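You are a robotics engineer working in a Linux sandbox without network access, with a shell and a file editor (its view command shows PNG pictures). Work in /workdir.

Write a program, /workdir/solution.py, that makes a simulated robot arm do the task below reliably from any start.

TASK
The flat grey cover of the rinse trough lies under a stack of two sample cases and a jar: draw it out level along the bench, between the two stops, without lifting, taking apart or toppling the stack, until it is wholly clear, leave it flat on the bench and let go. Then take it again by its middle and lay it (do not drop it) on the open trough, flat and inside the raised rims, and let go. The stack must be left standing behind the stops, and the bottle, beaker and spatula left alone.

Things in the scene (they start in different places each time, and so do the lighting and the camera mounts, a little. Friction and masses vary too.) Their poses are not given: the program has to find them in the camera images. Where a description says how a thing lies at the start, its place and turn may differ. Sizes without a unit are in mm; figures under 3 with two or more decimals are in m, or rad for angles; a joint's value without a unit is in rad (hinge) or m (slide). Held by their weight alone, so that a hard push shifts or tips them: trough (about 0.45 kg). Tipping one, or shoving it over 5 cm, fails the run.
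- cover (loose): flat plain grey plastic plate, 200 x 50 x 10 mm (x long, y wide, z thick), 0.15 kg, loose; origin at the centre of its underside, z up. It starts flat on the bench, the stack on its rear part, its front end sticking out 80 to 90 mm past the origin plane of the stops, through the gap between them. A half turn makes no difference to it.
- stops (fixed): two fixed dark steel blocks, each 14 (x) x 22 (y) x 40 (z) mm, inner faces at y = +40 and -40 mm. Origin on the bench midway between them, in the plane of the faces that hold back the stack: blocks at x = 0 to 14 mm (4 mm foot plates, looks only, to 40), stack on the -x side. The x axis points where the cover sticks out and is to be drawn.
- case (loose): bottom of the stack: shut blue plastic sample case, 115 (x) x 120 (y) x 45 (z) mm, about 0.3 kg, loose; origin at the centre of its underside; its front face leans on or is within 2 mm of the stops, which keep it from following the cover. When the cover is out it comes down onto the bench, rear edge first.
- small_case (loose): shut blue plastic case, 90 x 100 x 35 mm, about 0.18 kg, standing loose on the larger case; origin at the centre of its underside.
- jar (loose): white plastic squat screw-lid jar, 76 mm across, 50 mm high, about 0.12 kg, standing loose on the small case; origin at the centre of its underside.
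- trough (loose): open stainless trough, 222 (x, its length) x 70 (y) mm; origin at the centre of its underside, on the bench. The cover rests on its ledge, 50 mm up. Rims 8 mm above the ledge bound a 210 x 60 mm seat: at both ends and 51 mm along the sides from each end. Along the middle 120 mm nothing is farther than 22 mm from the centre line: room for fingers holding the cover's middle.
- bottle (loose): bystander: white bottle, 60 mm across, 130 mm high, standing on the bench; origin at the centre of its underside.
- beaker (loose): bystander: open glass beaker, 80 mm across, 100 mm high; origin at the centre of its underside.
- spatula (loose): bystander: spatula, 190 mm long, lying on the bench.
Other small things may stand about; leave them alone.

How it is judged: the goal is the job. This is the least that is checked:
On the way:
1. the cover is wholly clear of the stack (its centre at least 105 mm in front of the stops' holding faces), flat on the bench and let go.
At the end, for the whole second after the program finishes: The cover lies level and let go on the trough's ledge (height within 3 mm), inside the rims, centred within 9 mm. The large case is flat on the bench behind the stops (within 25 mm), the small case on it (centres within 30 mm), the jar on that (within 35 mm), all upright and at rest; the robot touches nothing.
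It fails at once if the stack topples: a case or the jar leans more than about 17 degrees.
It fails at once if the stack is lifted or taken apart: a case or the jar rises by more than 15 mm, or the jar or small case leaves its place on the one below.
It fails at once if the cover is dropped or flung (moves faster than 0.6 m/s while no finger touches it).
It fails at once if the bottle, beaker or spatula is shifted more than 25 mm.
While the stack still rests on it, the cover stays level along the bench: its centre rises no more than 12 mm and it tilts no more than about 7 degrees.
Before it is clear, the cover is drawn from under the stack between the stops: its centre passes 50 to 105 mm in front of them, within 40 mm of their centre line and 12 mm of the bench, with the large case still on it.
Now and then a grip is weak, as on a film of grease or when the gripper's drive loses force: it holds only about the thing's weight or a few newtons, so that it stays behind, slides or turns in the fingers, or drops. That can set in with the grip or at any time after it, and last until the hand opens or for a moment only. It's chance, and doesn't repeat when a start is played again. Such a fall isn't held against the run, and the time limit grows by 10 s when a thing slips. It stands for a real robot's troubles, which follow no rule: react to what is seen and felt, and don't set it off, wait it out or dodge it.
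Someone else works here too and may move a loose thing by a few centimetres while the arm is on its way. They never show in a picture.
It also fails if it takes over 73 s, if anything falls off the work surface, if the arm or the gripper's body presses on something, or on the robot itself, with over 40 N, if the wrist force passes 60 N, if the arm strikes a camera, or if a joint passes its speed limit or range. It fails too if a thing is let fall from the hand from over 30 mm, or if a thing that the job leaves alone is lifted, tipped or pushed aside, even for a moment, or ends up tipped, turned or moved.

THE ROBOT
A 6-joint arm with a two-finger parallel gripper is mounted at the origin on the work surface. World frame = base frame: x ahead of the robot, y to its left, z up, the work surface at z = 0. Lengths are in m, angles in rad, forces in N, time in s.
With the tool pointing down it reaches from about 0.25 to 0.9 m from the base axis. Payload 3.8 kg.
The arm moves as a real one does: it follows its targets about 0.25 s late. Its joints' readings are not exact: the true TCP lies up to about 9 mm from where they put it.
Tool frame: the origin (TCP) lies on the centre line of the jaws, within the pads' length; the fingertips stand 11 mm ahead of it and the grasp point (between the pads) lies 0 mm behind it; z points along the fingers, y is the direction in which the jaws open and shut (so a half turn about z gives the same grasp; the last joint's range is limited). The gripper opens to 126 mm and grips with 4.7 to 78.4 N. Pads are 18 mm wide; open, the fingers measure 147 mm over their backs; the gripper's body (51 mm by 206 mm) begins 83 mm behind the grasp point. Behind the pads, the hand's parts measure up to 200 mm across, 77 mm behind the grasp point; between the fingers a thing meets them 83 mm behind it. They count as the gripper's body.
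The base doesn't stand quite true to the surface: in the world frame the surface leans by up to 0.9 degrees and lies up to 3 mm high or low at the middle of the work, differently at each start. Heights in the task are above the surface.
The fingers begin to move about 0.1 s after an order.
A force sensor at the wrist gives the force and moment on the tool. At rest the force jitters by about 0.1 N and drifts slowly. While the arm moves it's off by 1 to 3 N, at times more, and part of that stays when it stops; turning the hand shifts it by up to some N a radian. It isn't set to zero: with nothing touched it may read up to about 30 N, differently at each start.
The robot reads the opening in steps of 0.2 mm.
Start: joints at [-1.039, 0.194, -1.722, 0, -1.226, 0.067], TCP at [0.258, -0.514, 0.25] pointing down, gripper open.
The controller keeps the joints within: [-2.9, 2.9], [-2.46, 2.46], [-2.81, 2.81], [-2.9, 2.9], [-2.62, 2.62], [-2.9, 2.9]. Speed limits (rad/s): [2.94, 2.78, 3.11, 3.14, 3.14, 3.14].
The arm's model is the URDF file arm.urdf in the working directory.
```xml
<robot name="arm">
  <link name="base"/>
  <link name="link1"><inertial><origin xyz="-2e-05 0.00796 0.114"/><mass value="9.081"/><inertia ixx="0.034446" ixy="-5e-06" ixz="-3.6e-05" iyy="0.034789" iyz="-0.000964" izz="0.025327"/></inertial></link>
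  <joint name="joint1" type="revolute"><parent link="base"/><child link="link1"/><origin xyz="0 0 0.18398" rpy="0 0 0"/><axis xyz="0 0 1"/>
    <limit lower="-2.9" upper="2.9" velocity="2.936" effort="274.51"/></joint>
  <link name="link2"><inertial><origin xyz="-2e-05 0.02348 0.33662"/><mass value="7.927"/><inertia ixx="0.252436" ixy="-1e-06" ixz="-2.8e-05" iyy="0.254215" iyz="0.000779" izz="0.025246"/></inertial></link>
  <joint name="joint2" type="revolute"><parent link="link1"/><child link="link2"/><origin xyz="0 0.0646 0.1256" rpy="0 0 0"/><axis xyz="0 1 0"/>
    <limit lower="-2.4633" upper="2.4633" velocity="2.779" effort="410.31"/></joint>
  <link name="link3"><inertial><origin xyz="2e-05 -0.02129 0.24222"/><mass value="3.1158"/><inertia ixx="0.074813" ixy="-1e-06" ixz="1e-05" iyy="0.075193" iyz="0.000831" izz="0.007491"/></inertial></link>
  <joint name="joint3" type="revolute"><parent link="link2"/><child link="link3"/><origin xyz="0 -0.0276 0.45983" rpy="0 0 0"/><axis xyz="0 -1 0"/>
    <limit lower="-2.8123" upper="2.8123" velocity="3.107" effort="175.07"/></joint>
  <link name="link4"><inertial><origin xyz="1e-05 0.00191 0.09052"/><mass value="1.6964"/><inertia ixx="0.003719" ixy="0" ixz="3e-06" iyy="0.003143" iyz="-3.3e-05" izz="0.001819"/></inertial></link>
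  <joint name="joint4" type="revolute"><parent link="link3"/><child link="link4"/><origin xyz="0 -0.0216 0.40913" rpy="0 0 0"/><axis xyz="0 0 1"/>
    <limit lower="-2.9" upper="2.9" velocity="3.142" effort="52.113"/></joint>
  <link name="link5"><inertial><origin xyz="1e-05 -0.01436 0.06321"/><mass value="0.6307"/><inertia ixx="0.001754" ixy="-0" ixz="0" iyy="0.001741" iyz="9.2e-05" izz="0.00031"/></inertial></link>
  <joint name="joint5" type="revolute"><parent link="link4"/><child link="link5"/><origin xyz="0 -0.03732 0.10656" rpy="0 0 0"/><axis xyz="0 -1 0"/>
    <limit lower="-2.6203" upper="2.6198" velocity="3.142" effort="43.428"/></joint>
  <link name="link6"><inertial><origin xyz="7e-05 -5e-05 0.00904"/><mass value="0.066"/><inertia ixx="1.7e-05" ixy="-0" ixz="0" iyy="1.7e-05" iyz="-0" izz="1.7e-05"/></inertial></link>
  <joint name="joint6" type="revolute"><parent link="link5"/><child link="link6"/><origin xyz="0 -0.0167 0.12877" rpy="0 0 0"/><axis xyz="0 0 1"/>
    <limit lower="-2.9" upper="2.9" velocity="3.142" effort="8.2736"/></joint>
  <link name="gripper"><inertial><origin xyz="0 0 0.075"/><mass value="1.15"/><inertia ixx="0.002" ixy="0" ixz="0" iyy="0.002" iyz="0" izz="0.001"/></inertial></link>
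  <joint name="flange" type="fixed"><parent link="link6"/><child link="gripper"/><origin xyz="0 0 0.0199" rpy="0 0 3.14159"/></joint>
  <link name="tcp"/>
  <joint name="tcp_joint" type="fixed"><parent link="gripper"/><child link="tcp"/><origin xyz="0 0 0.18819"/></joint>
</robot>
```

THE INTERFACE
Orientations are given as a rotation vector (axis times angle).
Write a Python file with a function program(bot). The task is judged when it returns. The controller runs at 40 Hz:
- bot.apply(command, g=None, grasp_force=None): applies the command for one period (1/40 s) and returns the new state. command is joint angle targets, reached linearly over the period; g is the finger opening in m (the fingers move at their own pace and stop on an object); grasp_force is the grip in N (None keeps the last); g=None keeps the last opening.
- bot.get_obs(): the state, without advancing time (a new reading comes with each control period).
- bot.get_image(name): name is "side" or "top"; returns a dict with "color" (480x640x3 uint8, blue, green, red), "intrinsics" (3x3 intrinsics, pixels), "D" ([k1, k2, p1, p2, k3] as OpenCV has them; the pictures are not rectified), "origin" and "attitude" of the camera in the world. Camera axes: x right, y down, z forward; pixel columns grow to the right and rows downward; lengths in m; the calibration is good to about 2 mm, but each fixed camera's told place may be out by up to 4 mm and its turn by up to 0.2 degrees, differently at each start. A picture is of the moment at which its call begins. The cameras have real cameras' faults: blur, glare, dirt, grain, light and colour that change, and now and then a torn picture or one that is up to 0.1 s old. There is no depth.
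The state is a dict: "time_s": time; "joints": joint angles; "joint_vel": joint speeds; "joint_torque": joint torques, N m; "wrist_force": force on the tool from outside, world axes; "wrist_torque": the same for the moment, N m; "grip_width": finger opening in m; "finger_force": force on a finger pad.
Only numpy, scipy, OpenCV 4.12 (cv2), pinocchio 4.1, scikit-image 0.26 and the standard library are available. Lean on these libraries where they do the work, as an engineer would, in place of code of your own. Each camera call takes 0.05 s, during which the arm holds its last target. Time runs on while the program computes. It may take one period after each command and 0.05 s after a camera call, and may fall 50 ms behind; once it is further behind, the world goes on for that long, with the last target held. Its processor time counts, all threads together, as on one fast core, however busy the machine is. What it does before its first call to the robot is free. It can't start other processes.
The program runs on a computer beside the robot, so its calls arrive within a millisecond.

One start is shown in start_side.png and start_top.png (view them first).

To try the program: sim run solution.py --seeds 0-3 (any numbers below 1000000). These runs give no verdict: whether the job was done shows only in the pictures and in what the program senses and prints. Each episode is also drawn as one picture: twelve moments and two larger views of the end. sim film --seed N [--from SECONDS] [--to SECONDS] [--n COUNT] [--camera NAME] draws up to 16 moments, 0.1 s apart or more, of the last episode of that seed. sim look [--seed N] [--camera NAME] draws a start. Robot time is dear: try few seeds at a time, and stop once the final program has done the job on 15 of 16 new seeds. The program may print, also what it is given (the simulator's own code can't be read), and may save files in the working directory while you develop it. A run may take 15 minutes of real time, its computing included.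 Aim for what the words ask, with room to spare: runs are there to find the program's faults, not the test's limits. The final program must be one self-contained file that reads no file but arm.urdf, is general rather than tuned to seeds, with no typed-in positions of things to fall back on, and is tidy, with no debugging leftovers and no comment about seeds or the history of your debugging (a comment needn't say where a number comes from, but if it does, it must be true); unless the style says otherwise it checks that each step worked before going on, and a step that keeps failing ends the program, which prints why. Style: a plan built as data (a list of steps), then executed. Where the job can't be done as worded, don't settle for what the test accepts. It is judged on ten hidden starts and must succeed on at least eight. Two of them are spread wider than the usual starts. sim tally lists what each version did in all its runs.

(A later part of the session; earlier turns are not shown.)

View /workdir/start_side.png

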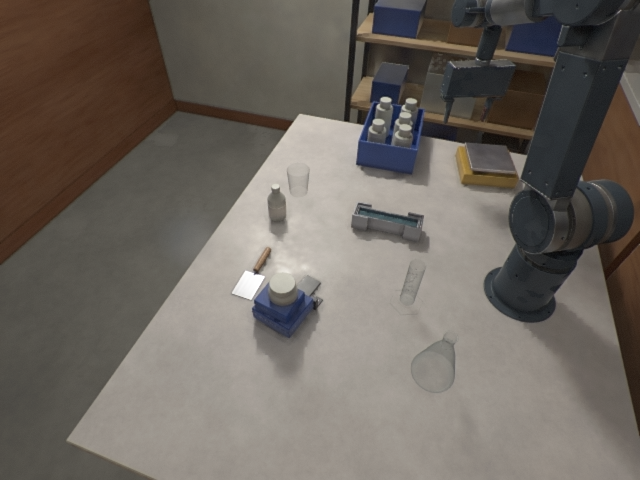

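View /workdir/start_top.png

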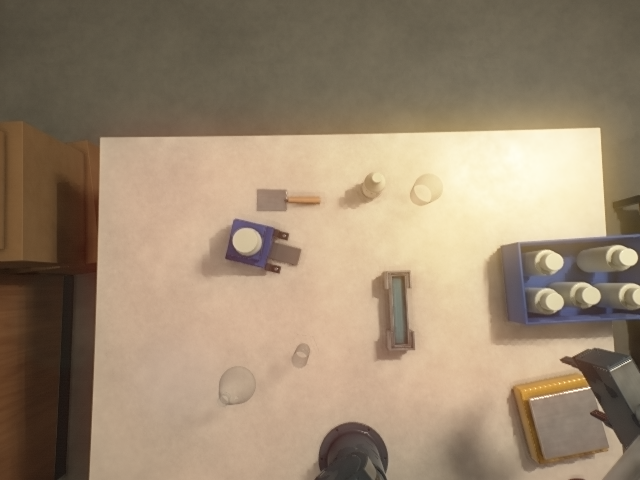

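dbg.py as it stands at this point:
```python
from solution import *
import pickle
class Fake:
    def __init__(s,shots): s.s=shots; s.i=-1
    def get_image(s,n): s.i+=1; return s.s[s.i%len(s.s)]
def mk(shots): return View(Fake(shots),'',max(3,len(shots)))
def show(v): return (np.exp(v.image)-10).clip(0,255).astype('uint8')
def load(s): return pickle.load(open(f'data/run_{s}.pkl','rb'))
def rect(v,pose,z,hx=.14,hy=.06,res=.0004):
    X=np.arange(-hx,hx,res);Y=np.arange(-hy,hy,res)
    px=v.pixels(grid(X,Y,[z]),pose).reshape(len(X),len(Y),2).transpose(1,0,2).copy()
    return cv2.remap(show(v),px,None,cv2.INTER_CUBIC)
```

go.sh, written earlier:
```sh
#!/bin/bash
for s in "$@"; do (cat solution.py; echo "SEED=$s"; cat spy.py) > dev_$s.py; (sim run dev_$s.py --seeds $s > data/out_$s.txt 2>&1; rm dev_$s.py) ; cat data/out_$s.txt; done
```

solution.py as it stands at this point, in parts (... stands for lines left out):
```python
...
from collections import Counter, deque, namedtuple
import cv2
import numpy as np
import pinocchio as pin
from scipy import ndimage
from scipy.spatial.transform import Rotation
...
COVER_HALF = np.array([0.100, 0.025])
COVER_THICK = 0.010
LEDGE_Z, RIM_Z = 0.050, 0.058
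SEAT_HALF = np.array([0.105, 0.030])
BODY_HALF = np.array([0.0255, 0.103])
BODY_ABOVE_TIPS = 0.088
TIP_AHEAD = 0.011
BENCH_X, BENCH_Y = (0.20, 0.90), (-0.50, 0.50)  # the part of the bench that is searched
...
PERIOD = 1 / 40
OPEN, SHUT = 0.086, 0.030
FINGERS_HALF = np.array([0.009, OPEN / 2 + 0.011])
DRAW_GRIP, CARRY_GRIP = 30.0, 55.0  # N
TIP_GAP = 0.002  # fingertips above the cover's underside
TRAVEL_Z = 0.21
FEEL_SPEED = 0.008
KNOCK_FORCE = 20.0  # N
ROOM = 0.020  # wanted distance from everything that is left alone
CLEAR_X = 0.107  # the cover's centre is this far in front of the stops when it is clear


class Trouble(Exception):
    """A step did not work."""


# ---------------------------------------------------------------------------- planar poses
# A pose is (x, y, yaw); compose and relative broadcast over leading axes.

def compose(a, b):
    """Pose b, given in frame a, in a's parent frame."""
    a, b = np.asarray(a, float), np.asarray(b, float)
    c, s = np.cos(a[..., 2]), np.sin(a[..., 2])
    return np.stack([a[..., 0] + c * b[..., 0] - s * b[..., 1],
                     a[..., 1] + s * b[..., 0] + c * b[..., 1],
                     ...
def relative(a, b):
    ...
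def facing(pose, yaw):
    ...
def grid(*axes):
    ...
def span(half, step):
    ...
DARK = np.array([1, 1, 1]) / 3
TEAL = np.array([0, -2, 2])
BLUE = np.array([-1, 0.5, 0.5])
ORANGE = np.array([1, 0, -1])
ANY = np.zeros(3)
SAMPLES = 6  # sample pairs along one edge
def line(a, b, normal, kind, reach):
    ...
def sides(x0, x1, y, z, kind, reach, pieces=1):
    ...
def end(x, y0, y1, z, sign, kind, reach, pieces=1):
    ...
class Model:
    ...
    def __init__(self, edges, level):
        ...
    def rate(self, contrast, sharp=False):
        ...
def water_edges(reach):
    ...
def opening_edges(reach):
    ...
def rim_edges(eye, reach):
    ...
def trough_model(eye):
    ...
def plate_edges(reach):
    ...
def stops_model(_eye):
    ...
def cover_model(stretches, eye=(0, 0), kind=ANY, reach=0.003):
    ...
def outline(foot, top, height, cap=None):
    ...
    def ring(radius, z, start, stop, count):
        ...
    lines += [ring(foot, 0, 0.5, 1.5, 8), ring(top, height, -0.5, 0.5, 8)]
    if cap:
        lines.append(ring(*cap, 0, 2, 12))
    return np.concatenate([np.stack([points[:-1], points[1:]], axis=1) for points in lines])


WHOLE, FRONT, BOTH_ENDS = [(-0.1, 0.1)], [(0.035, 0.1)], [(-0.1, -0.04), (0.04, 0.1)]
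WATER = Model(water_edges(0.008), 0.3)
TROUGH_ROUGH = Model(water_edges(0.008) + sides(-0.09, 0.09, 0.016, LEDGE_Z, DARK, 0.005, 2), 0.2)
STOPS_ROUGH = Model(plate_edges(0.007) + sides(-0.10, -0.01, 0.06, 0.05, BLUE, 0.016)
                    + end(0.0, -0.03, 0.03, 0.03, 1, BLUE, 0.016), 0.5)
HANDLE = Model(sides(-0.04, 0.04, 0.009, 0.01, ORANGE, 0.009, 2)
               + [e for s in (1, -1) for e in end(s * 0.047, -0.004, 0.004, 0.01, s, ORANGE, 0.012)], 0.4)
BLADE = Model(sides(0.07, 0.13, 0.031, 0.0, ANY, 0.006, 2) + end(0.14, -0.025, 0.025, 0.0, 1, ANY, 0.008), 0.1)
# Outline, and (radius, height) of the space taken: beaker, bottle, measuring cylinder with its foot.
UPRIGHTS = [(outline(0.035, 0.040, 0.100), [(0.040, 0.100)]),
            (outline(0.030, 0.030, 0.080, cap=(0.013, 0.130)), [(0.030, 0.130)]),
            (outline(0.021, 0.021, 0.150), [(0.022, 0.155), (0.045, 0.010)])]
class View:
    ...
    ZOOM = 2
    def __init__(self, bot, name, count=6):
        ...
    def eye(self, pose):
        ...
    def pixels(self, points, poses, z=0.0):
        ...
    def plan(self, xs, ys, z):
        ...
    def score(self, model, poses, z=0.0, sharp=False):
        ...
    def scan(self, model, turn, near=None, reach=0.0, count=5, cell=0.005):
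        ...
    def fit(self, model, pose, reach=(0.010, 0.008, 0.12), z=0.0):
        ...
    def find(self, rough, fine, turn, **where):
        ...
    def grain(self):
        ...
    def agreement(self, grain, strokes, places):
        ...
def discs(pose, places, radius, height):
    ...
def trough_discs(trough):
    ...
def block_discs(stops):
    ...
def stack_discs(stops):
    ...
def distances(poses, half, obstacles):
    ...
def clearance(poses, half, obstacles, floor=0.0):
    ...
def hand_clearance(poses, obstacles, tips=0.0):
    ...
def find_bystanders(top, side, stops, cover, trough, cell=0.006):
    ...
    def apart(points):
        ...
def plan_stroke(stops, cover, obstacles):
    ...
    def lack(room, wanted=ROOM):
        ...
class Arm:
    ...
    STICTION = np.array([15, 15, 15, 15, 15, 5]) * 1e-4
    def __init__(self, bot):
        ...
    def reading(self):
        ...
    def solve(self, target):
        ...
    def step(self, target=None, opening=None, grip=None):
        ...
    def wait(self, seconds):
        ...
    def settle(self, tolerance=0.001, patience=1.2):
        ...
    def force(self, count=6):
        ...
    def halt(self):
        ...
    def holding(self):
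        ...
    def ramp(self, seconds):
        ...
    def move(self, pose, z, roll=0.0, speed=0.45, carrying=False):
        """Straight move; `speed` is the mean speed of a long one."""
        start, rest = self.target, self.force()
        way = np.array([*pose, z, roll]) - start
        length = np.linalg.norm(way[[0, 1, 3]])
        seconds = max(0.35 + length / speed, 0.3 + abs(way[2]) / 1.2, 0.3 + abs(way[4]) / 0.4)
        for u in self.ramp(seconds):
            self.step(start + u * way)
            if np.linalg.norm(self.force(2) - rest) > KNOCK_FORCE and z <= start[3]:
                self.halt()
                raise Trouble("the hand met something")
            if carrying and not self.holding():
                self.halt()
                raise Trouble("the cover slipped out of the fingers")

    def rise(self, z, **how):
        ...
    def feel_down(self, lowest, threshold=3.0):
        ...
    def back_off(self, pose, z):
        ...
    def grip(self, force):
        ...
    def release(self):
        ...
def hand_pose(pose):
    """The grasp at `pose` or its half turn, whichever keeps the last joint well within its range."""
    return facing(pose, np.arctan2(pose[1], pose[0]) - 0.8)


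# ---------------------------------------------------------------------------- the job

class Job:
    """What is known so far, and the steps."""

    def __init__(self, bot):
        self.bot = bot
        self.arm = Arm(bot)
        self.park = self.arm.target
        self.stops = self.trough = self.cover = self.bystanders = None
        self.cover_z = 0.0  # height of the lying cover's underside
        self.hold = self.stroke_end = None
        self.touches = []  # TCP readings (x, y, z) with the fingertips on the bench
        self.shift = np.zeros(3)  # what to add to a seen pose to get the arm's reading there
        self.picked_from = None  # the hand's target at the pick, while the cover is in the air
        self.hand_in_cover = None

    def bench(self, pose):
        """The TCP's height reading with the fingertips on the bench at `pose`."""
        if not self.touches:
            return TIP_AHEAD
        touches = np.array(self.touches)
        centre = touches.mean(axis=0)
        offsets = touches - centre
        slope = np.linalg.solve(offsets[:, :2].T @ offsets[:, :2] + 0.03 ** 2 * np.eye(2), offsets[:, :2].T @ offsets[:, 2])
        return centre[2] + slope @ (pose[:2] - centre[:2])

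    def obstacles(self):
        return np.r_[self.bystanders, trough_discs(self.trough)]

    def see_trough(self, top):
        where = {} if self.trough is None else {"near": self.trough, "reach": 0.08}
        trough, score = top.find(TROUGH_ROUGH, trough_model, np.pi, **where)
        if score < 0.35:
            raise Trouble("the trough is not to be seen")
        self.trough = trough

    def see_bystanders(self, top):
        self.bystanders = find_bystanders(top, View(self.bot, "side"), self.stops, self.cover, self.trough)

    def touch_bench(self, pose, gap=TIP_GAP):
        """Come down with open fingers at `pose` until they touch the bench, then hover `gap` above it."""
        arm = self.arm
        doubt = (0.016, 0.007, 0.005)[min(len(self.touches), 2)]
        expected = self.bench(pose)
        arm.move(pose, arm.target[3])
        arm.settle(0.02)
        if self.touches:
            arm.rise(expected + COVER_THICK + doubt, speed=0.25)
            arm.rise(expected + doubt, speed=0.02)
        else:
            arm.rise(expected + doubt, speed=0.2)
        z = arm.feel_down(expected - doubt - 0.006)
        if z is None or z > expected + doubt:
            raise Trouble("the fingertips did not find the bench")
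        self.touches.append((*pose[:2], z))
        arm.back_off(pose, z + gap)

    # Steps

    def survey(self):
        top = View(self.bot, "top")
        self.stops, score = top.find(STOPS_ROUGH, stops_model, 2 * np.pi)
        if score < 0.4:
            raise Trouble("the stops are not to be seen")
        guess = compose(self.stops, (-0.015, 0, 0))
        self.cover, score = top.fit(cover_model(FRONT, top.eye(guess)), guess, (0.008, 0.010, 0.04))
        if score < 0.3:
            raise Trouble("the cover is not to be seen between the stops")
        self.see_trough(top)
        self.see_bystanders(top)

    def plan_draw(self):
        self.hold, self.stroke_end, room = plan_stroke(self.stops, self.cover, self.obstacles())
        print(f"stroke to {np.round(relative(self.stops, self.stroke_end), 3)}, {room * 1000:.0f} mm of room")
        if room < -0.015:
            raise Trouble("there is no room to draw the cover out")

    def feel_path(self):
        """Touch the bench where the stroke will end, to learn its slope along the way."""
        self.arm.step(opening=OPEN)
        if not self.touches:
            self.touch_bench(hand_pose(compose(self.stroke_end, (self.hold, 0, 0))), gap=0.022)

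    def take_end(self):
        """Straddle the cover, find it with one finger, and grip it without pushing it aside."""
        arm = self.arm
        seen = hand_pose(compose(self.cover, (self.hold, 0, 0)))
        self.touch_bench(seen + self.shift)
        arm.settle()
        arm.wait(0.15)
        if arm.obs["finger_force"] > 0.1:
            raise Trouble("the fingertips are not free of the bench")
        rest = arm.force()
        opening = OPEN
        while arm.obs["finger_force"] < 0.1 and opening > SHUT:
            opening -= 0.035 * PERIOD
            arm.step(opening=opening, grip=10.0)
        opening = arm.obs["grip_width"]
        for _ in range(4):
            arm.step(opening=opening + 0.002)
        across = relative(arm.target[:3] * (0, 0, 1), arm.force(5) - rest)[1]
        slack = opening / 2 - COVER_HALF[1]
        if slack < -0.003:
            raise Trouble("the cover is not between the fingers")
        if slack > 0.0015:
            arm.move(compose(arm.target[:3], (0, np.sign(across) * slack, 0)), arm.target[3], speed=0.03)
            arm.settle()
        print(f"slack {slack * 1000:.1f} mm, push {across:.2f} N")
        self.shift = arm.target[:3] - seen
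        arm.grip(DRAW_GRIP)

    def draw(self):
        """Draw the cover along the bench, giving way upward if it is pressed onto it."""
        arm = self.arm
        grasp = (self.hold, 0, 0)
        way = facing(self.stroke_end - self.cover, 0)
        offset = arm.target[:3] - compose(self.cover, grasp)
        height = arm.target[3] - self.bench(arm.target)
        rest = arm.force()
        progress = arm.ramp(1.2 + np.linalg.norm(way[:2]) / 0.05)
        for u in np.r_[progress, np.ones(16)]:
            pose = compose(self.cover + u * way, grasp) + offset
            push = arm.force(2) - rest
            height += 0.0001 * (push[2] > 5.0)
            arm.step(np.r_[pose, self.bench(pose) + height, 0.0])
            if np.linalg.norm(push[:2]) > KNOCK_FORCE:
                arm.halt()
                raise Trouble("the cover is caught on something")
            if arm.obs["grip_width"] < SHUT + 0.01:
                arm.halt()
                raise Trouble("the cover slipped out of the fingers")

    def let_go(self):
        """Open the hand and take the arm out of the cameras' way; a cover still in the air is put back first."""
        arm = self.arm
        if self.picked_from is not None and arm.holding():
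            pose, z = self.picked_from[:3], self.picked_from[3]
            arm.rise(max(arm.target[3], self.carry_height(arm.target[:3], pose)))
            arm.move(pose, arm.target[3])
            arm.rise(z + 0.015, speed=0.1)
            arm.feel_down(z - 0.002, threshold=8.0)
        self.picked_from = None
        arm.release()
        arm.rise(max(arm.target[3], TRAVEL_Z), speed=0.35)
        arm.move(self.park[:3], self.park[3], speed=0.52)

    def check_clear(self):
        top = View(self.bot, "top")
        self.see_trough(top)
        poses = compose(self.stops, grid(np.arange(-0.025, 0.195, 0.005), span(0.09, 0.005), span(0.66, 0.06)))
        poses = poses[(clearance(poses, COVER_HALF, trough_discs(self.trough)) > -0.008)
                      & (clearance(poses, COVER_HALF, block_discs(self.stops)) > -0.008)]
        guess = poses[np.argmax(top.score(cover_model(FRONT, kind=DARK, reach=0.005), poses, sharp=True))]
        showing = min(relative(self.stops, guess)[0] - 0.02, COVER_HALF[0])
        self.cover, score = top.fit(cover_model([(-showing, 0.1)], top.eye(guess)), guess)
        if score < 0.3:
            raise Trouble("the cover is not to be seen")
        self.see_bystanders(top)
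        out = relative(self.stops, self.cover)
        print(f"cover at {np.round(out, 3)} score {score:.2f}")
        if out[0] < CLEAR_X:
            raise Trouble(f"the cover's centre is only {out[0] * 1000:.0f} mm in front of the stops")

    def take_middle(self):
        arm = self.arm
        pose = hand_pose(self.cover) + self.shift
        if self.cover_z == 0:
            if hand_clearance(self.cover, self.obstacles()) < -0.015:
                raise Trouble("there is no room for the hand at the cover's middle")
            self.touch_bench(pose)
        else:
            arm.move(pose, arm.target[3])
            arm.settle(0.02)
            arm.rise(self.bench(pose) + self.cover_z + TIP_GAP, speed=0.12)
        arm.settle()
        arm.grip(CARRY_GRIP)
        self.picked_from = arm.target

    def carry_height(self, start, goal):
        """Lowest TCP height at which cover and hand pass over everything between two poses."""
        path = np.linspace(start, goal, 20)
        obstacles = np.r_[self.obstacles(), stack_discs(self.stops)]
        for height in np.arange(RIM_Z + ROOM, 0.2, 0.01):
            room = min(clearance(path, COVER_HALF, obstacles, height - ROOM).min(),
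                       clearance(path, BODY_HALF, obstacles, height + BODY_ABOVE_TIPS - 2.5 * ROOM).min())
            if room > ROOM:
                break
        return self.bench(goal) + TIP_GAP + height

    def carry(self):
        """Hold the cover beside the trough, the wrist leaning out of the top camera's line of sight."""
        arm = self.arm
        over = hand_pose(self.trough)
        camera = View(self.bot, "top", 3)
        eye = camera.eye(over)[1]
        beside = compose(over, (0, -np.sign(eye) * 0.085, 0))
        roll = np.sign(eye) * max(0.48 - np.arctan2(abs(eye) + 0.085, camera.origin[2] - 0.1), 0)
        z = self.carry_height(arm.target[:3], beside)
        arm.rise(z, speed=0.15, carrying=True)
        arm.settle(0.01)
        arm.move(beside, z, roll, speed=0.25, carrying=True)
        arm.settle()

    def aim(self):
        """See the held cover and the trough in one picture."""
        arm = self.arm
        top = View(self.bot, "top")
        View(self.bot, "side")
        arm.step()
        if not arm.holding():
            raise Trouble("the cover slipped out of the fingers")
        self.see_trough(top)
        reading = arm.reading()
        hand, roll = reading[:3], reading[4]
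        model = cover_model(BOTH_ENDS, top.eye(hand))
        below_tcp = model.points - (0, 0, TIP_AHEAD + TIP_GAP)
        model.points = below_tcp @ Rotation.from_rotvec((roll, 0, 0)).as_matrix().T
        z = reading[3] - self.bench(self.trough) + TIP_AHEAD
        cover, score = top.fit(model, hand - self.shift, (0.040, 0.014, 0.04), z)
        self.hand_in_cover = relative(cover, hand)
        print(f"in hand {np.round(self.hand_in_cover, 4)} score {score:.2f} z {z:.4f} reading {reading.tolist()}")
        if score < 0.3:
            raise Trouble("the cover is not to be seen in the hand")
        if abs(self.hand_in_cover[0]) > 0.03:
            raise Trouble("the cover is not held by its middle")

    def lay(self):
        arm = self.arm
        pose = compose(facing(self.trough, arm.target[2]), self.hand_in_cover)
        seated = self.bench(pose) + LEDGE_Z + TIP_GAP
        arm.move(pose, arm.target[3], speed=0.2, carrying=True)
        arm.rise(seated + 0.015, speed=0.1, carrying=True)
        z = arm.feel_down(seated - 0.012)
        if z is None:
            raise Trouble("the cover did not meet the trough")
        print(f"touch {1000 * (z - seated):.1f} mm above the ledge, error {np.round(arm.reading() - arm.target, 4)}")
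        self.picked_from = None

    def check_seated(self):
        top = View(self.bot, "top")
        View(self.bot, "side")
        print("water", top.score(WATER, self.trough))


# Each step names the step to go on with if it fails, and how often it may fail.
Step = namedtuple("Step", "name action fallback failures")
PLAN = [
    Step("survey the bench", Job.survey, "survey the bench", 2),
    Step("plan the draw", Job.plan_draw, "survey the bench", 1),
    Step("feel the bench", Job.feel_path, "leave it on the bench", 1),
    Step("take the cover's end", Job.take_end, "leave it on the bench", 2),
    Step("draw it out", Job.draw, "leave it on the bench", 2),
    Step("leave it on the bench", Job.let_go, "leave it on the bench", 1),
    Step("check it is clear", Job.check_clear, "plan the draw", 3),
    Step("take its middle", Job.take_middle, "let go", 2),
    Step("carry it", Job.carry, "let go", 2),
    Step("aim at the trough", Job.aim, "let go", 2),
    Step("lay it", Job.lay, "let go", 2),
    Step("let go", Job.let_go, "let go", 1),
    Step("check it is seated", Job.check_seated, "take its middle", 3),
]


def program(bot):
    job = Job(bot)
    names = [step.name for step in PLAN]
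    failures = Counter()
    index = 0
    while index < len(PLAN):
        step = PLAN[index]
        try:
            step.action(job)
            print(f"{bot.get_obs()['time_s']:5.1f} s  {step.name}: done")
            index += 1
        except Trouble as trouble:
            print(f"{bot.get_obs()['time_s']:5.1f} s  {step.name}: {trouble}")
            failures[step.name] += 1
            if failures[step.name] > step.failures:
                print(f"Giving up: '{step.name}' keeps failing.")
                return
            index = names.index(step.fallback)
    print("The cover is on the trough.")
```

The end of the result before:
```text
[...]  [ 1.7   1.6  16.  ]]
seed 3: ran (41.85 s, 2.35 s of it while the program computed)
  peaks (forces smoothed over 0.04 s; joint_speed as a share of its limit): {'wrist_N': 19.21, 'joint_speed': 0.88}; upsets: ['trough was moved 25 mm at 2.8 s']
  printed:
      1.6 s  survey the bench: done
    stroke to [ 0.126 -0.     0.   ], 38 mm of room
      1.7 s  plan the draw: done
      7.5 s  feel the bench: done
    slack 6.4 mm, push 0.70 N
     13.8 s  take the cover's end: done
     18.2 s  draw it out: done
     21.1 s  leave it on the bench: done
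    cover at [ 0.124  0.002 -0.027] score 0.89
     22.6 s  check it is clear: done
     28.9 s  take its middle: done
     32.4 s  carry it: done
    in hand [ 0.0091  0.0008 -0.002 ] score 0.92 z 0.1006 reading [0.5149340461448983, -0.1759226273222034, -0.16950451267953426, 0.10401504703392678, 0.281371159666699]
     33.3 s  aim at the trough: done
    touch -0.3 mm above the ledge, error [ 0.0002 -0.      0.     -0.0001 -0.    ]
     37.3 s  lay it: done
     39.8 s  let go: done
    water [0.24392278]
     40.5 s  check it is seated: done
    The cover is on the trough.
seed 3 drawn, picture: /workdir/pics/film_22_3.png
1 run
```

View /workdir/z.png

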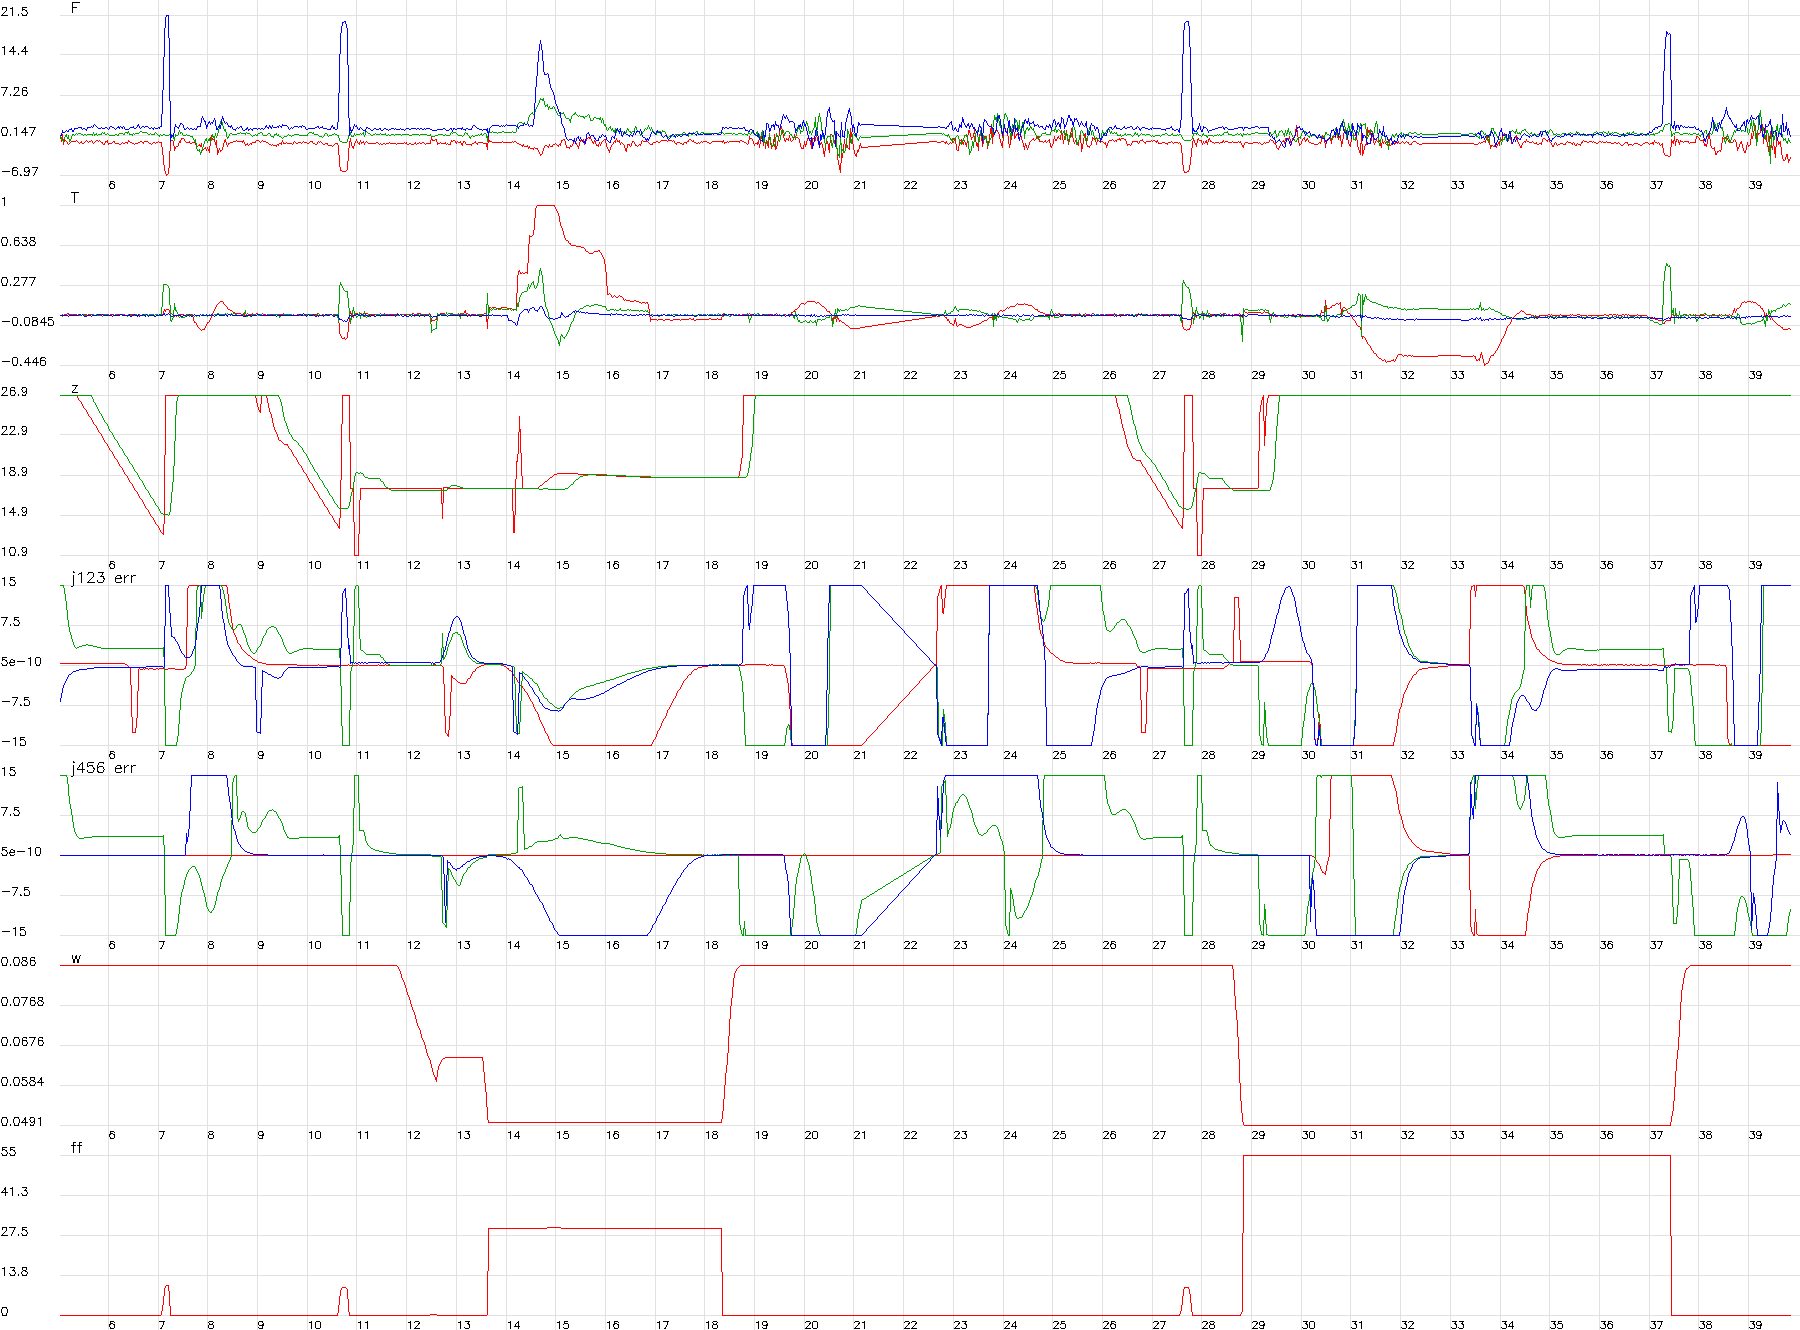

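```bash
cd /workdir; cat > pv.py <<'E'
from dbg import *
import sys
rows=[]
for s in sys.argv[1:]:
    L,P=load(s); print(s,'speed',np.abs(np.diff(L[:,7:13],axis=0)/np.diff(L[:,:1],axis=0)).max(0).round(2),[(p[0],round(p[1],1)) for p in P])
    T=[p for p in P if p[0]=='top' and len(p[3])>3]; S=[p for p in P if p[0]=='side']
    a,b,c,d=mk(T[-2][3]),mk(T[-1][3]),mk(S[-2][3]),mk(S[-1][3])
    tr=facing(a.find(TROUGH_ROUGH,trough_model,np.pi)[0],0)
    def crop(v,hw,hh,k,dz=0):
        u=v.pixels(np.array([0,0,.05+dz]),tr)[0,0].astype(int); return cv2.resize(show(v)[u[1]-hh:u[1]+hh,u[0]-hw:u[0]+hw],None,fx=k,fy=k,interpolation=cv2.INTER_CUBIC)
    rows.append(np.hstack([crop(a,140,100,1.5),crop(c,110,100,1.5,.03),rect(b,tr,.058),crop(d,90,50,3)]))
cv2.imwrite('z.png',np.vstack(rows))
E
python3 pv.py 3
```

View /workdir/z.png

```text
3 speed [1.49 0.47 0.48 0.56 0.65 2.78] [('top', 0.0), ('side', 0.8), ('top', 21.1), ('side', 22.1), ('top', 28.9), ('top', 32.4), ('side', 32.7), ('top', 39.8), ('side', 40.2)]
```

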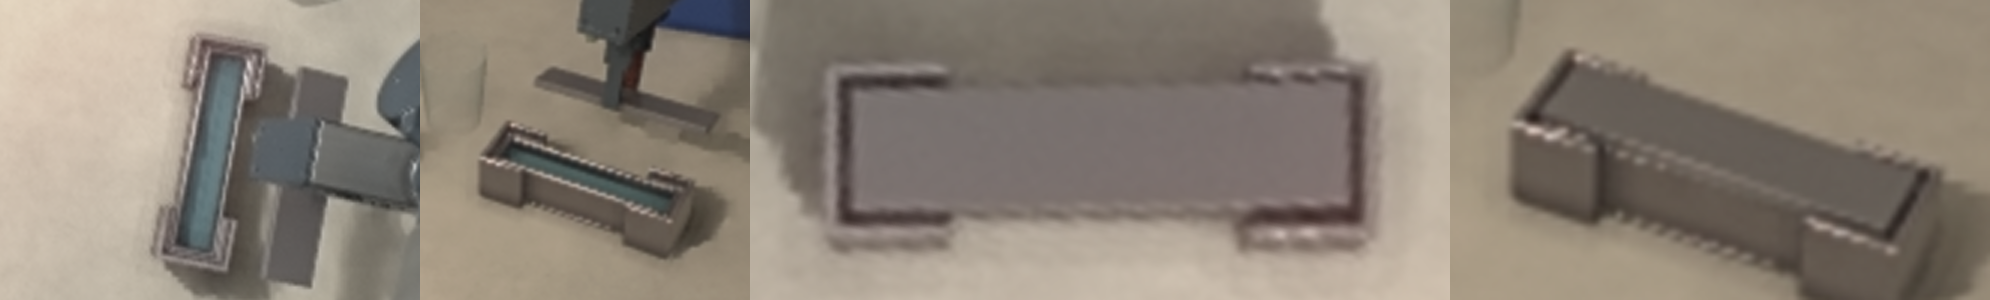

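```bash
cd /workdir; python3 - <<'E'
s=open('solution.py').read()
s=s.replace('''        seconds = max(0.35 + length / speed, 0.3 + abs(way[2]) / 1.2, 0.3 + abs(way[4]) / 0.4)''','''        swing = np.arctan2(pose[1], pose[0]) - np.arctan2(start[1], start[0])
        seconds = 0.35 + max(length / speed, abs(swing - way[2]) / 1.3, abs(way[4]) / 0.4)''')
s=s.replace("WATER = Model(water_edges(0.008), 0.3)\n","OPENING = Model(opening_edges(0.0025), 0.12)\n")
s=s.replace('''        camera = View(self.bot, "top", 3)
        eye = camera.eye(over)[1]''','''        eye = relative(over, self.camera)[1]''').replace("max(0.48 - np.arctan2(abs(eye) + 0.085, camera.origin[2] - 0.1), 0)","max(0.45 - np.arctan2(abs(eye) + 0.085, self.camera[2] - z), 0)")
s=s.replace('''        roll = np.sign(eye) * max(0.45 - np.arctan2(abs(eye) + 0.085, self.camera[2] - z), 0)
        z = self.carry_height(arm.target[:3], beside)
''','''        z = self.carry_height(arm.target[:3], beside)
        roll = np.sign(eye) * max(0.45 - np.arctan2(abs(eye) + 0.085, self.camera[2] - z), 0)
''')
s=s.replace('''        self.stops, score = top.find(''','''        self.camera = top.origin
        self.stops, score = top.find(''').replace("self.stops = self.trough = self.cover = self.bystanders = None","self.camera = self.stops = self.trough = self.cover = self.bystanders = None")
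s=s.replace('''        self.hand_in_cover = None
''','''        self.hand_in_cover = None
        self.high_touch = None  # where the cover last met the trough above the ledge's height
''')
s=s.replace('''            arm.rise(self.bench(pose) + self.cover_z + TIP_GAP, speed=0.12)
''','''            underside = self.bench(pose) + self.cover_z
            arm.rise(underside + 0.016, speed=0.15)
            z = arm.feel_down(underside + 2 * TIP_GAP)
            if z is not None:
                arm.back_off(pose, z + TIP_GAP)
''')
s=s.replace('''        self.picked_from = None

    def check_seated''','''        if z < seated + (RIM_Z - LEDGE_Z) * 0.6:
            self.high_touch = None
        else:
            again = self.high_touch is not None and np.linalg.norm((pose - self.high_touch)[:2]) < 0.002
            self.high_touch = pose
            if not again:
                raise Trouble("the cover seems to have met a rim")
        self.picked_from = None

    def check_seated''')
a=s.index('    def check_seated'); b=s.index('# Each step names')
s=s[:a]+'''    def check_seated(self):
        top = View(self.bot, "top")
        View(self.bot, "side")
        trough, _ = top.find(TROUGH_ROUGH, trough_model, np.pi, near=self.trough, reach=0.08)
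        gaping = top.score(OPENING, trough)[0] > 0.55
        if gaping:
            self.trough = trough
        else:
            self.trough, rims = top.fit(Model(rim_edges(top.eye(self.trough), 0.0025), 0.12), self.trough, (0.004, 0.004, 0.02))
            self.cover, score = top.fit(SEATED, self.trough, (0.012, 0.012, 0.08), LEDGE_Z)
            offset = relative(self.trough, self.cover)
            corners = compose(offset, grid(*[(-half, half) for half in COVER_HALF], [0]))
            beyond = (np.abs(corners[:, :2]) - SEAT_HALF).max()
            print(f"offset {np.round(offset, 4)} beyond {beyond:.4f} score {score:.2f} rims {rims:.2f} open {top.score(OPENING, trough)[0]:.2f}")
            if beyond < (0.002 if self.high_touch is None else 0.0):
                return
        self.find_stray_cover(top, gaping)
        raise Trouble("the cover is not in its seat")

    def find_stray_cover(self, top, gaping):
        """Look for the cover on the trough and on the bench around it."""
        fits = []
        middle = (self.trough + compose(self.stops, (0.12, 0, 0))) / 2
        for guess in top.scan(cover_model(WHOLE, kind=DARK, reach=0.006), np.pi, near=middle, reach=0.4, count=8):
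            local = facing(relative(self.trough, guess), 0)
            on_trough = (np.abs(local[:2]) < (0.111, 0.035)).all()
            if gaping and on_trough and abs(local[2]) < 0.15:
                continue
            z = LEDGE_Z * on_trough
            guess[:2] += (top.origin[:2] - guess[:2]) * z / top.origin[2]
            fits.append((*top.fit(cover_model(WHOLE, top.eye(guess)), guess, z=z), z))
        cover, score, z = max(fits, key=lambda fit: fit[1], default=(None, 0, 0))
        print("stray", cover, score, z)
        if score < 0.4:
            raise GiveUp("the cover is lost")
        self.cover, self.cover_z = cover, z


'''+s[b:]
s=s.replace('''    """A step did not work."""
''','''    """A step did not work."""


class GiveUp(Exception):
    """Trying again would not help."""
''')
s=s.replace("STOPS_ROUGH =","SEATED = cover_model([(-0.1, -0.065), (0.065, 0.1)], kind=-DARK, reach=0.002)\nSTOPS_ROUGH =",1)
s=s.replace('''            index = names.index(step.fallback)
''','''            index = names.index(step.fallback)
        except GiveUp as reason:
            print(f"Giving up at '{step.name}': {reason}.")
            return
''')
s=s.replace('raise Trouble("there is no room to draw','raise GiveUp("there is no room to draw').replace('raise Trouble("there is no room for the hand','raise GiveUp("there is no room for the hand')
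s=s.replace('Step("lay it", Job.lay, "let go", 2)','Step("lay it", Job.lay, "carry it", 3)')
s=s.replace('''        """Hold the cover beside the trough, the wrist leaning out of the top camera's line of sight."""
        arm = self.arm
''','''        """Hold the cover beside the trough, the wrist leaning out of the top camera's line of sight."""
        arm = self.arm
        if not arm.holding():
            raise Trouble("the cover is not in the hand")
''')
s=s.replace("height = arm.target[3] - self.bench(arm.target)\n","height = arm.target[3] - self.bench(arm.target) + 0.0004\n")
open('solution.py','w').write(s)
E
./go.sh 1 12 15 18
```

```text
seed 1: ran (43.89 s, 2.79 s of it while the program computed)
  peaks (forces smoothed over 0.04 s; joint_speed as a share of its limit): {'wrist_N': 17.27, 'joint_speed': 0.63}
  printed:
      1.8 s  survey the bench: done
    stroke to [0.126 0.    0.   ], 26 mm of room
      1.8 s  plan the draw: done
      7.4 s  feel the bench: done
    slack 5.5 mm, push 0.59 N
     13.6 s  take the cover's end: done
     18.0 s  draw it out: done
     20.9 s  leave it on the bench: done
    cover at [ 0.122  0.004 -0.043] score 0.97
     22.6 s  check it is clear: done
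     28.9 s  take its middle: done
     33.1 s  carry it: done
    in hand [-0.0076  0.0095 -0.011 ] score 0.77 z 0.2009 reading [0.5826837653197616, -0.33831665959433954, -2.707252347131718, 0.20679020999934483, -0.07680597715724913]
     34.0 s  aim at the trough: done
    touch 1.1 mm above the ledge, error [ 0.0001 -0.      0.     -0.      0.    ]
     38.4 s  lay it: done
     41.7 s  let go: done
    offset [-0.0009  0.0005 -0.002 ] beyond -0.0041 score 0.99 rims 0.94 open -0.03
     42.6 s  check it is seated: done
    The cover is on the trough.
seed 1 drawn, picture: /workdir/pics/film_23_1.png
1 run
seed 12: stopped at 45.13 s: the force at the wrist passed 60 N (45.13 s, 2.61 s of it while the program computed)
  peaks (forces smoothed over 0.04 s; joint_speed as a share of its limit): {'wrist_N': 64.25, 'joint_speed': 0.7}
  printed:
      1.6 s  survey the bench: done
    stroke to [0.126 0.022 0.3  ], 20 mm of room
      1.6 s  plan the draw: done
      7.3 s  feel the bench: done
    slack 2.0 mm, push 0.63 N
     14.4 s  take the cover's end: done
     18.9 s  draw it out: done
     21.9 s  leave it on the bench: done
    cover at [0.123 0.02  0.291] score 0.99
     23.3 s  check it is clear: done
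     29.6 s  take its middle: done
     34.1 s  carry it: done
    in hand [ 0.0033 -0.004  -0.001 ] score 0.82 z 0.1715 reading [0.6229559487344019, -0.2595418193776989, 0.338092642244636, 0.17845941320804137, 0.11463348131395576]
     35.0 s  aim at the trough: done
    touch 4.0 mm above the ledge, error [ 0.0001 -0.      0.0001 -0.     -0.    ]
     38.8 s  lay it: done
     41.3 s  let go: done
    offset [0.0096 0.0005 0.002 ] beyond 0.0046 score 0.73 rims 0.98 open 0.43
    stray [ 0.57178747 -0.13675017  0.29953293] 0.84222114 0.0
     42.5 s  check it is seated: the cover is not in its seat
seed 12 drawn, picture: /workdir/pics/film_24_12.png
1 run
seed 15: stopped at 60.29 s: the force at the wrist passed 60 N (60.29 s, 3.92 s of it while the program computed)
  peaks (forces smoothed over 0.04 s; joint_speed as a share of its limit): {'wrist_N': 70.44, 'joint_speed': 0.77}
  printed:
      1.6 s  survey the bench: done
    stroke to [ 0.025 -0.012 -0.13 ], 16 mm of room
      1.6 s  plan the draw: done
      7.8 s  feel the bench: done
    slack 6.4 mm, push 0.60 N
     13.8 s  take the cover's end: done
     16.1 s  draw it out: done
     19.4 s  leave it on the bench: done
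    cover at [ 0.023 -0.012 -0.125] score 0.96
     21.1 s  check it is clear: the cover's centre is only 23 mm in front of the stops
    stroke to [ 0.113 -0.027 -0.45 ], 16 mm of room
     21.2 s  plan the draw: done
     21.2 s  feel the bench: done
    slack 1.1 mm, push 0.53 N
     28.7 s  take the cover's end: done
     32.1 s  draw it out: done
     35.6 s  leave it on the bench: done
    cover at [ 0.112 -0.028 -0.471] score 0.95
     36.9 s  check it is clear: done
     43.5 s  take its middle: done
     48.2 s  carry it: done
    in hand [ 0.0018 -0.0048 -0.007 ] score 0.84 z 0.1803 reading [0.5248631431247267, -0.17028656802681763, 0.4183152338345734, 0.18108552197902789, 0.24075356382799915]
     49.1 s  aim at the trough: done
    touch -0.1 mm above the ledge, error [ 0.0002 -0.      0.     -0.     -0.0001]
     53.8 s  lay it: done
     56.3 s  let go: done
    offset [-0.0095  0.0002 -0.007 ] beyond 0.0047 score 0.70 rims 0.88 open 0.54
    stray [ 0.47822621 -0.04719467  0.45733231] 0.6838963 0.0
     57.6 s  check it is seated: the cover is not in its seat
seed 15 drawn, picture: /workdir/pics/film_25_15.png
1 run
seed 18: ran (41.79 s, 2.24 s of it while the program computed)
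  peaks (forces smoothed over 0.04 s; joint_speed as a share of its limit): {'wrist_N': 28.31, 'joint_speed': 0.67}; upsets: ['trough was moved 35 mm at 30.9 s']
  printed:
      1.4 s  survey the bench: done
    stroke to [0.126 0.    0.   ], 46 mm of room
      1.4 s  plan the draw: done
      7.1 s  feel the bench: done
    slack 0.3 mm, push -1.28 N
     12.7 s  take the cover's end: done
     17.0 s  draw it out: done
     20.1 s  leave it on the bench: done
    cover at [ 0.126 -0.002 -0.015] score 0.90
     21.4 s  check it is clear: done
     27.7 s  take its middle: done
     32.1 s  carry it: done
    in hand [ 0.0041 -0.0048 -0.025 ] score 0.93 z 0.2001 reading [0.37234032332642786, -0.3699502898947937, -0.4473064760722907, 0.20295247113392964, 0.06316860583466122]
     33.0 s  aim at the trough: done
    touch 3.4 mm above the ledge, error [ 0.0001 -0.0001  0.     -0.0002 -0.    ]
     37.3 s  lay it: done
     39.5 s  let go: done
    offset [ 0.0011  0.0015 -0.003 ] beyond -0.0032 score 0.97 rims 0.95 open 0.15
     40.5 s  check it is seated: done
    The cover is on the trough.
seed 18 drawn, picture: /workdir/pics/film_26_18.png
1 run
```

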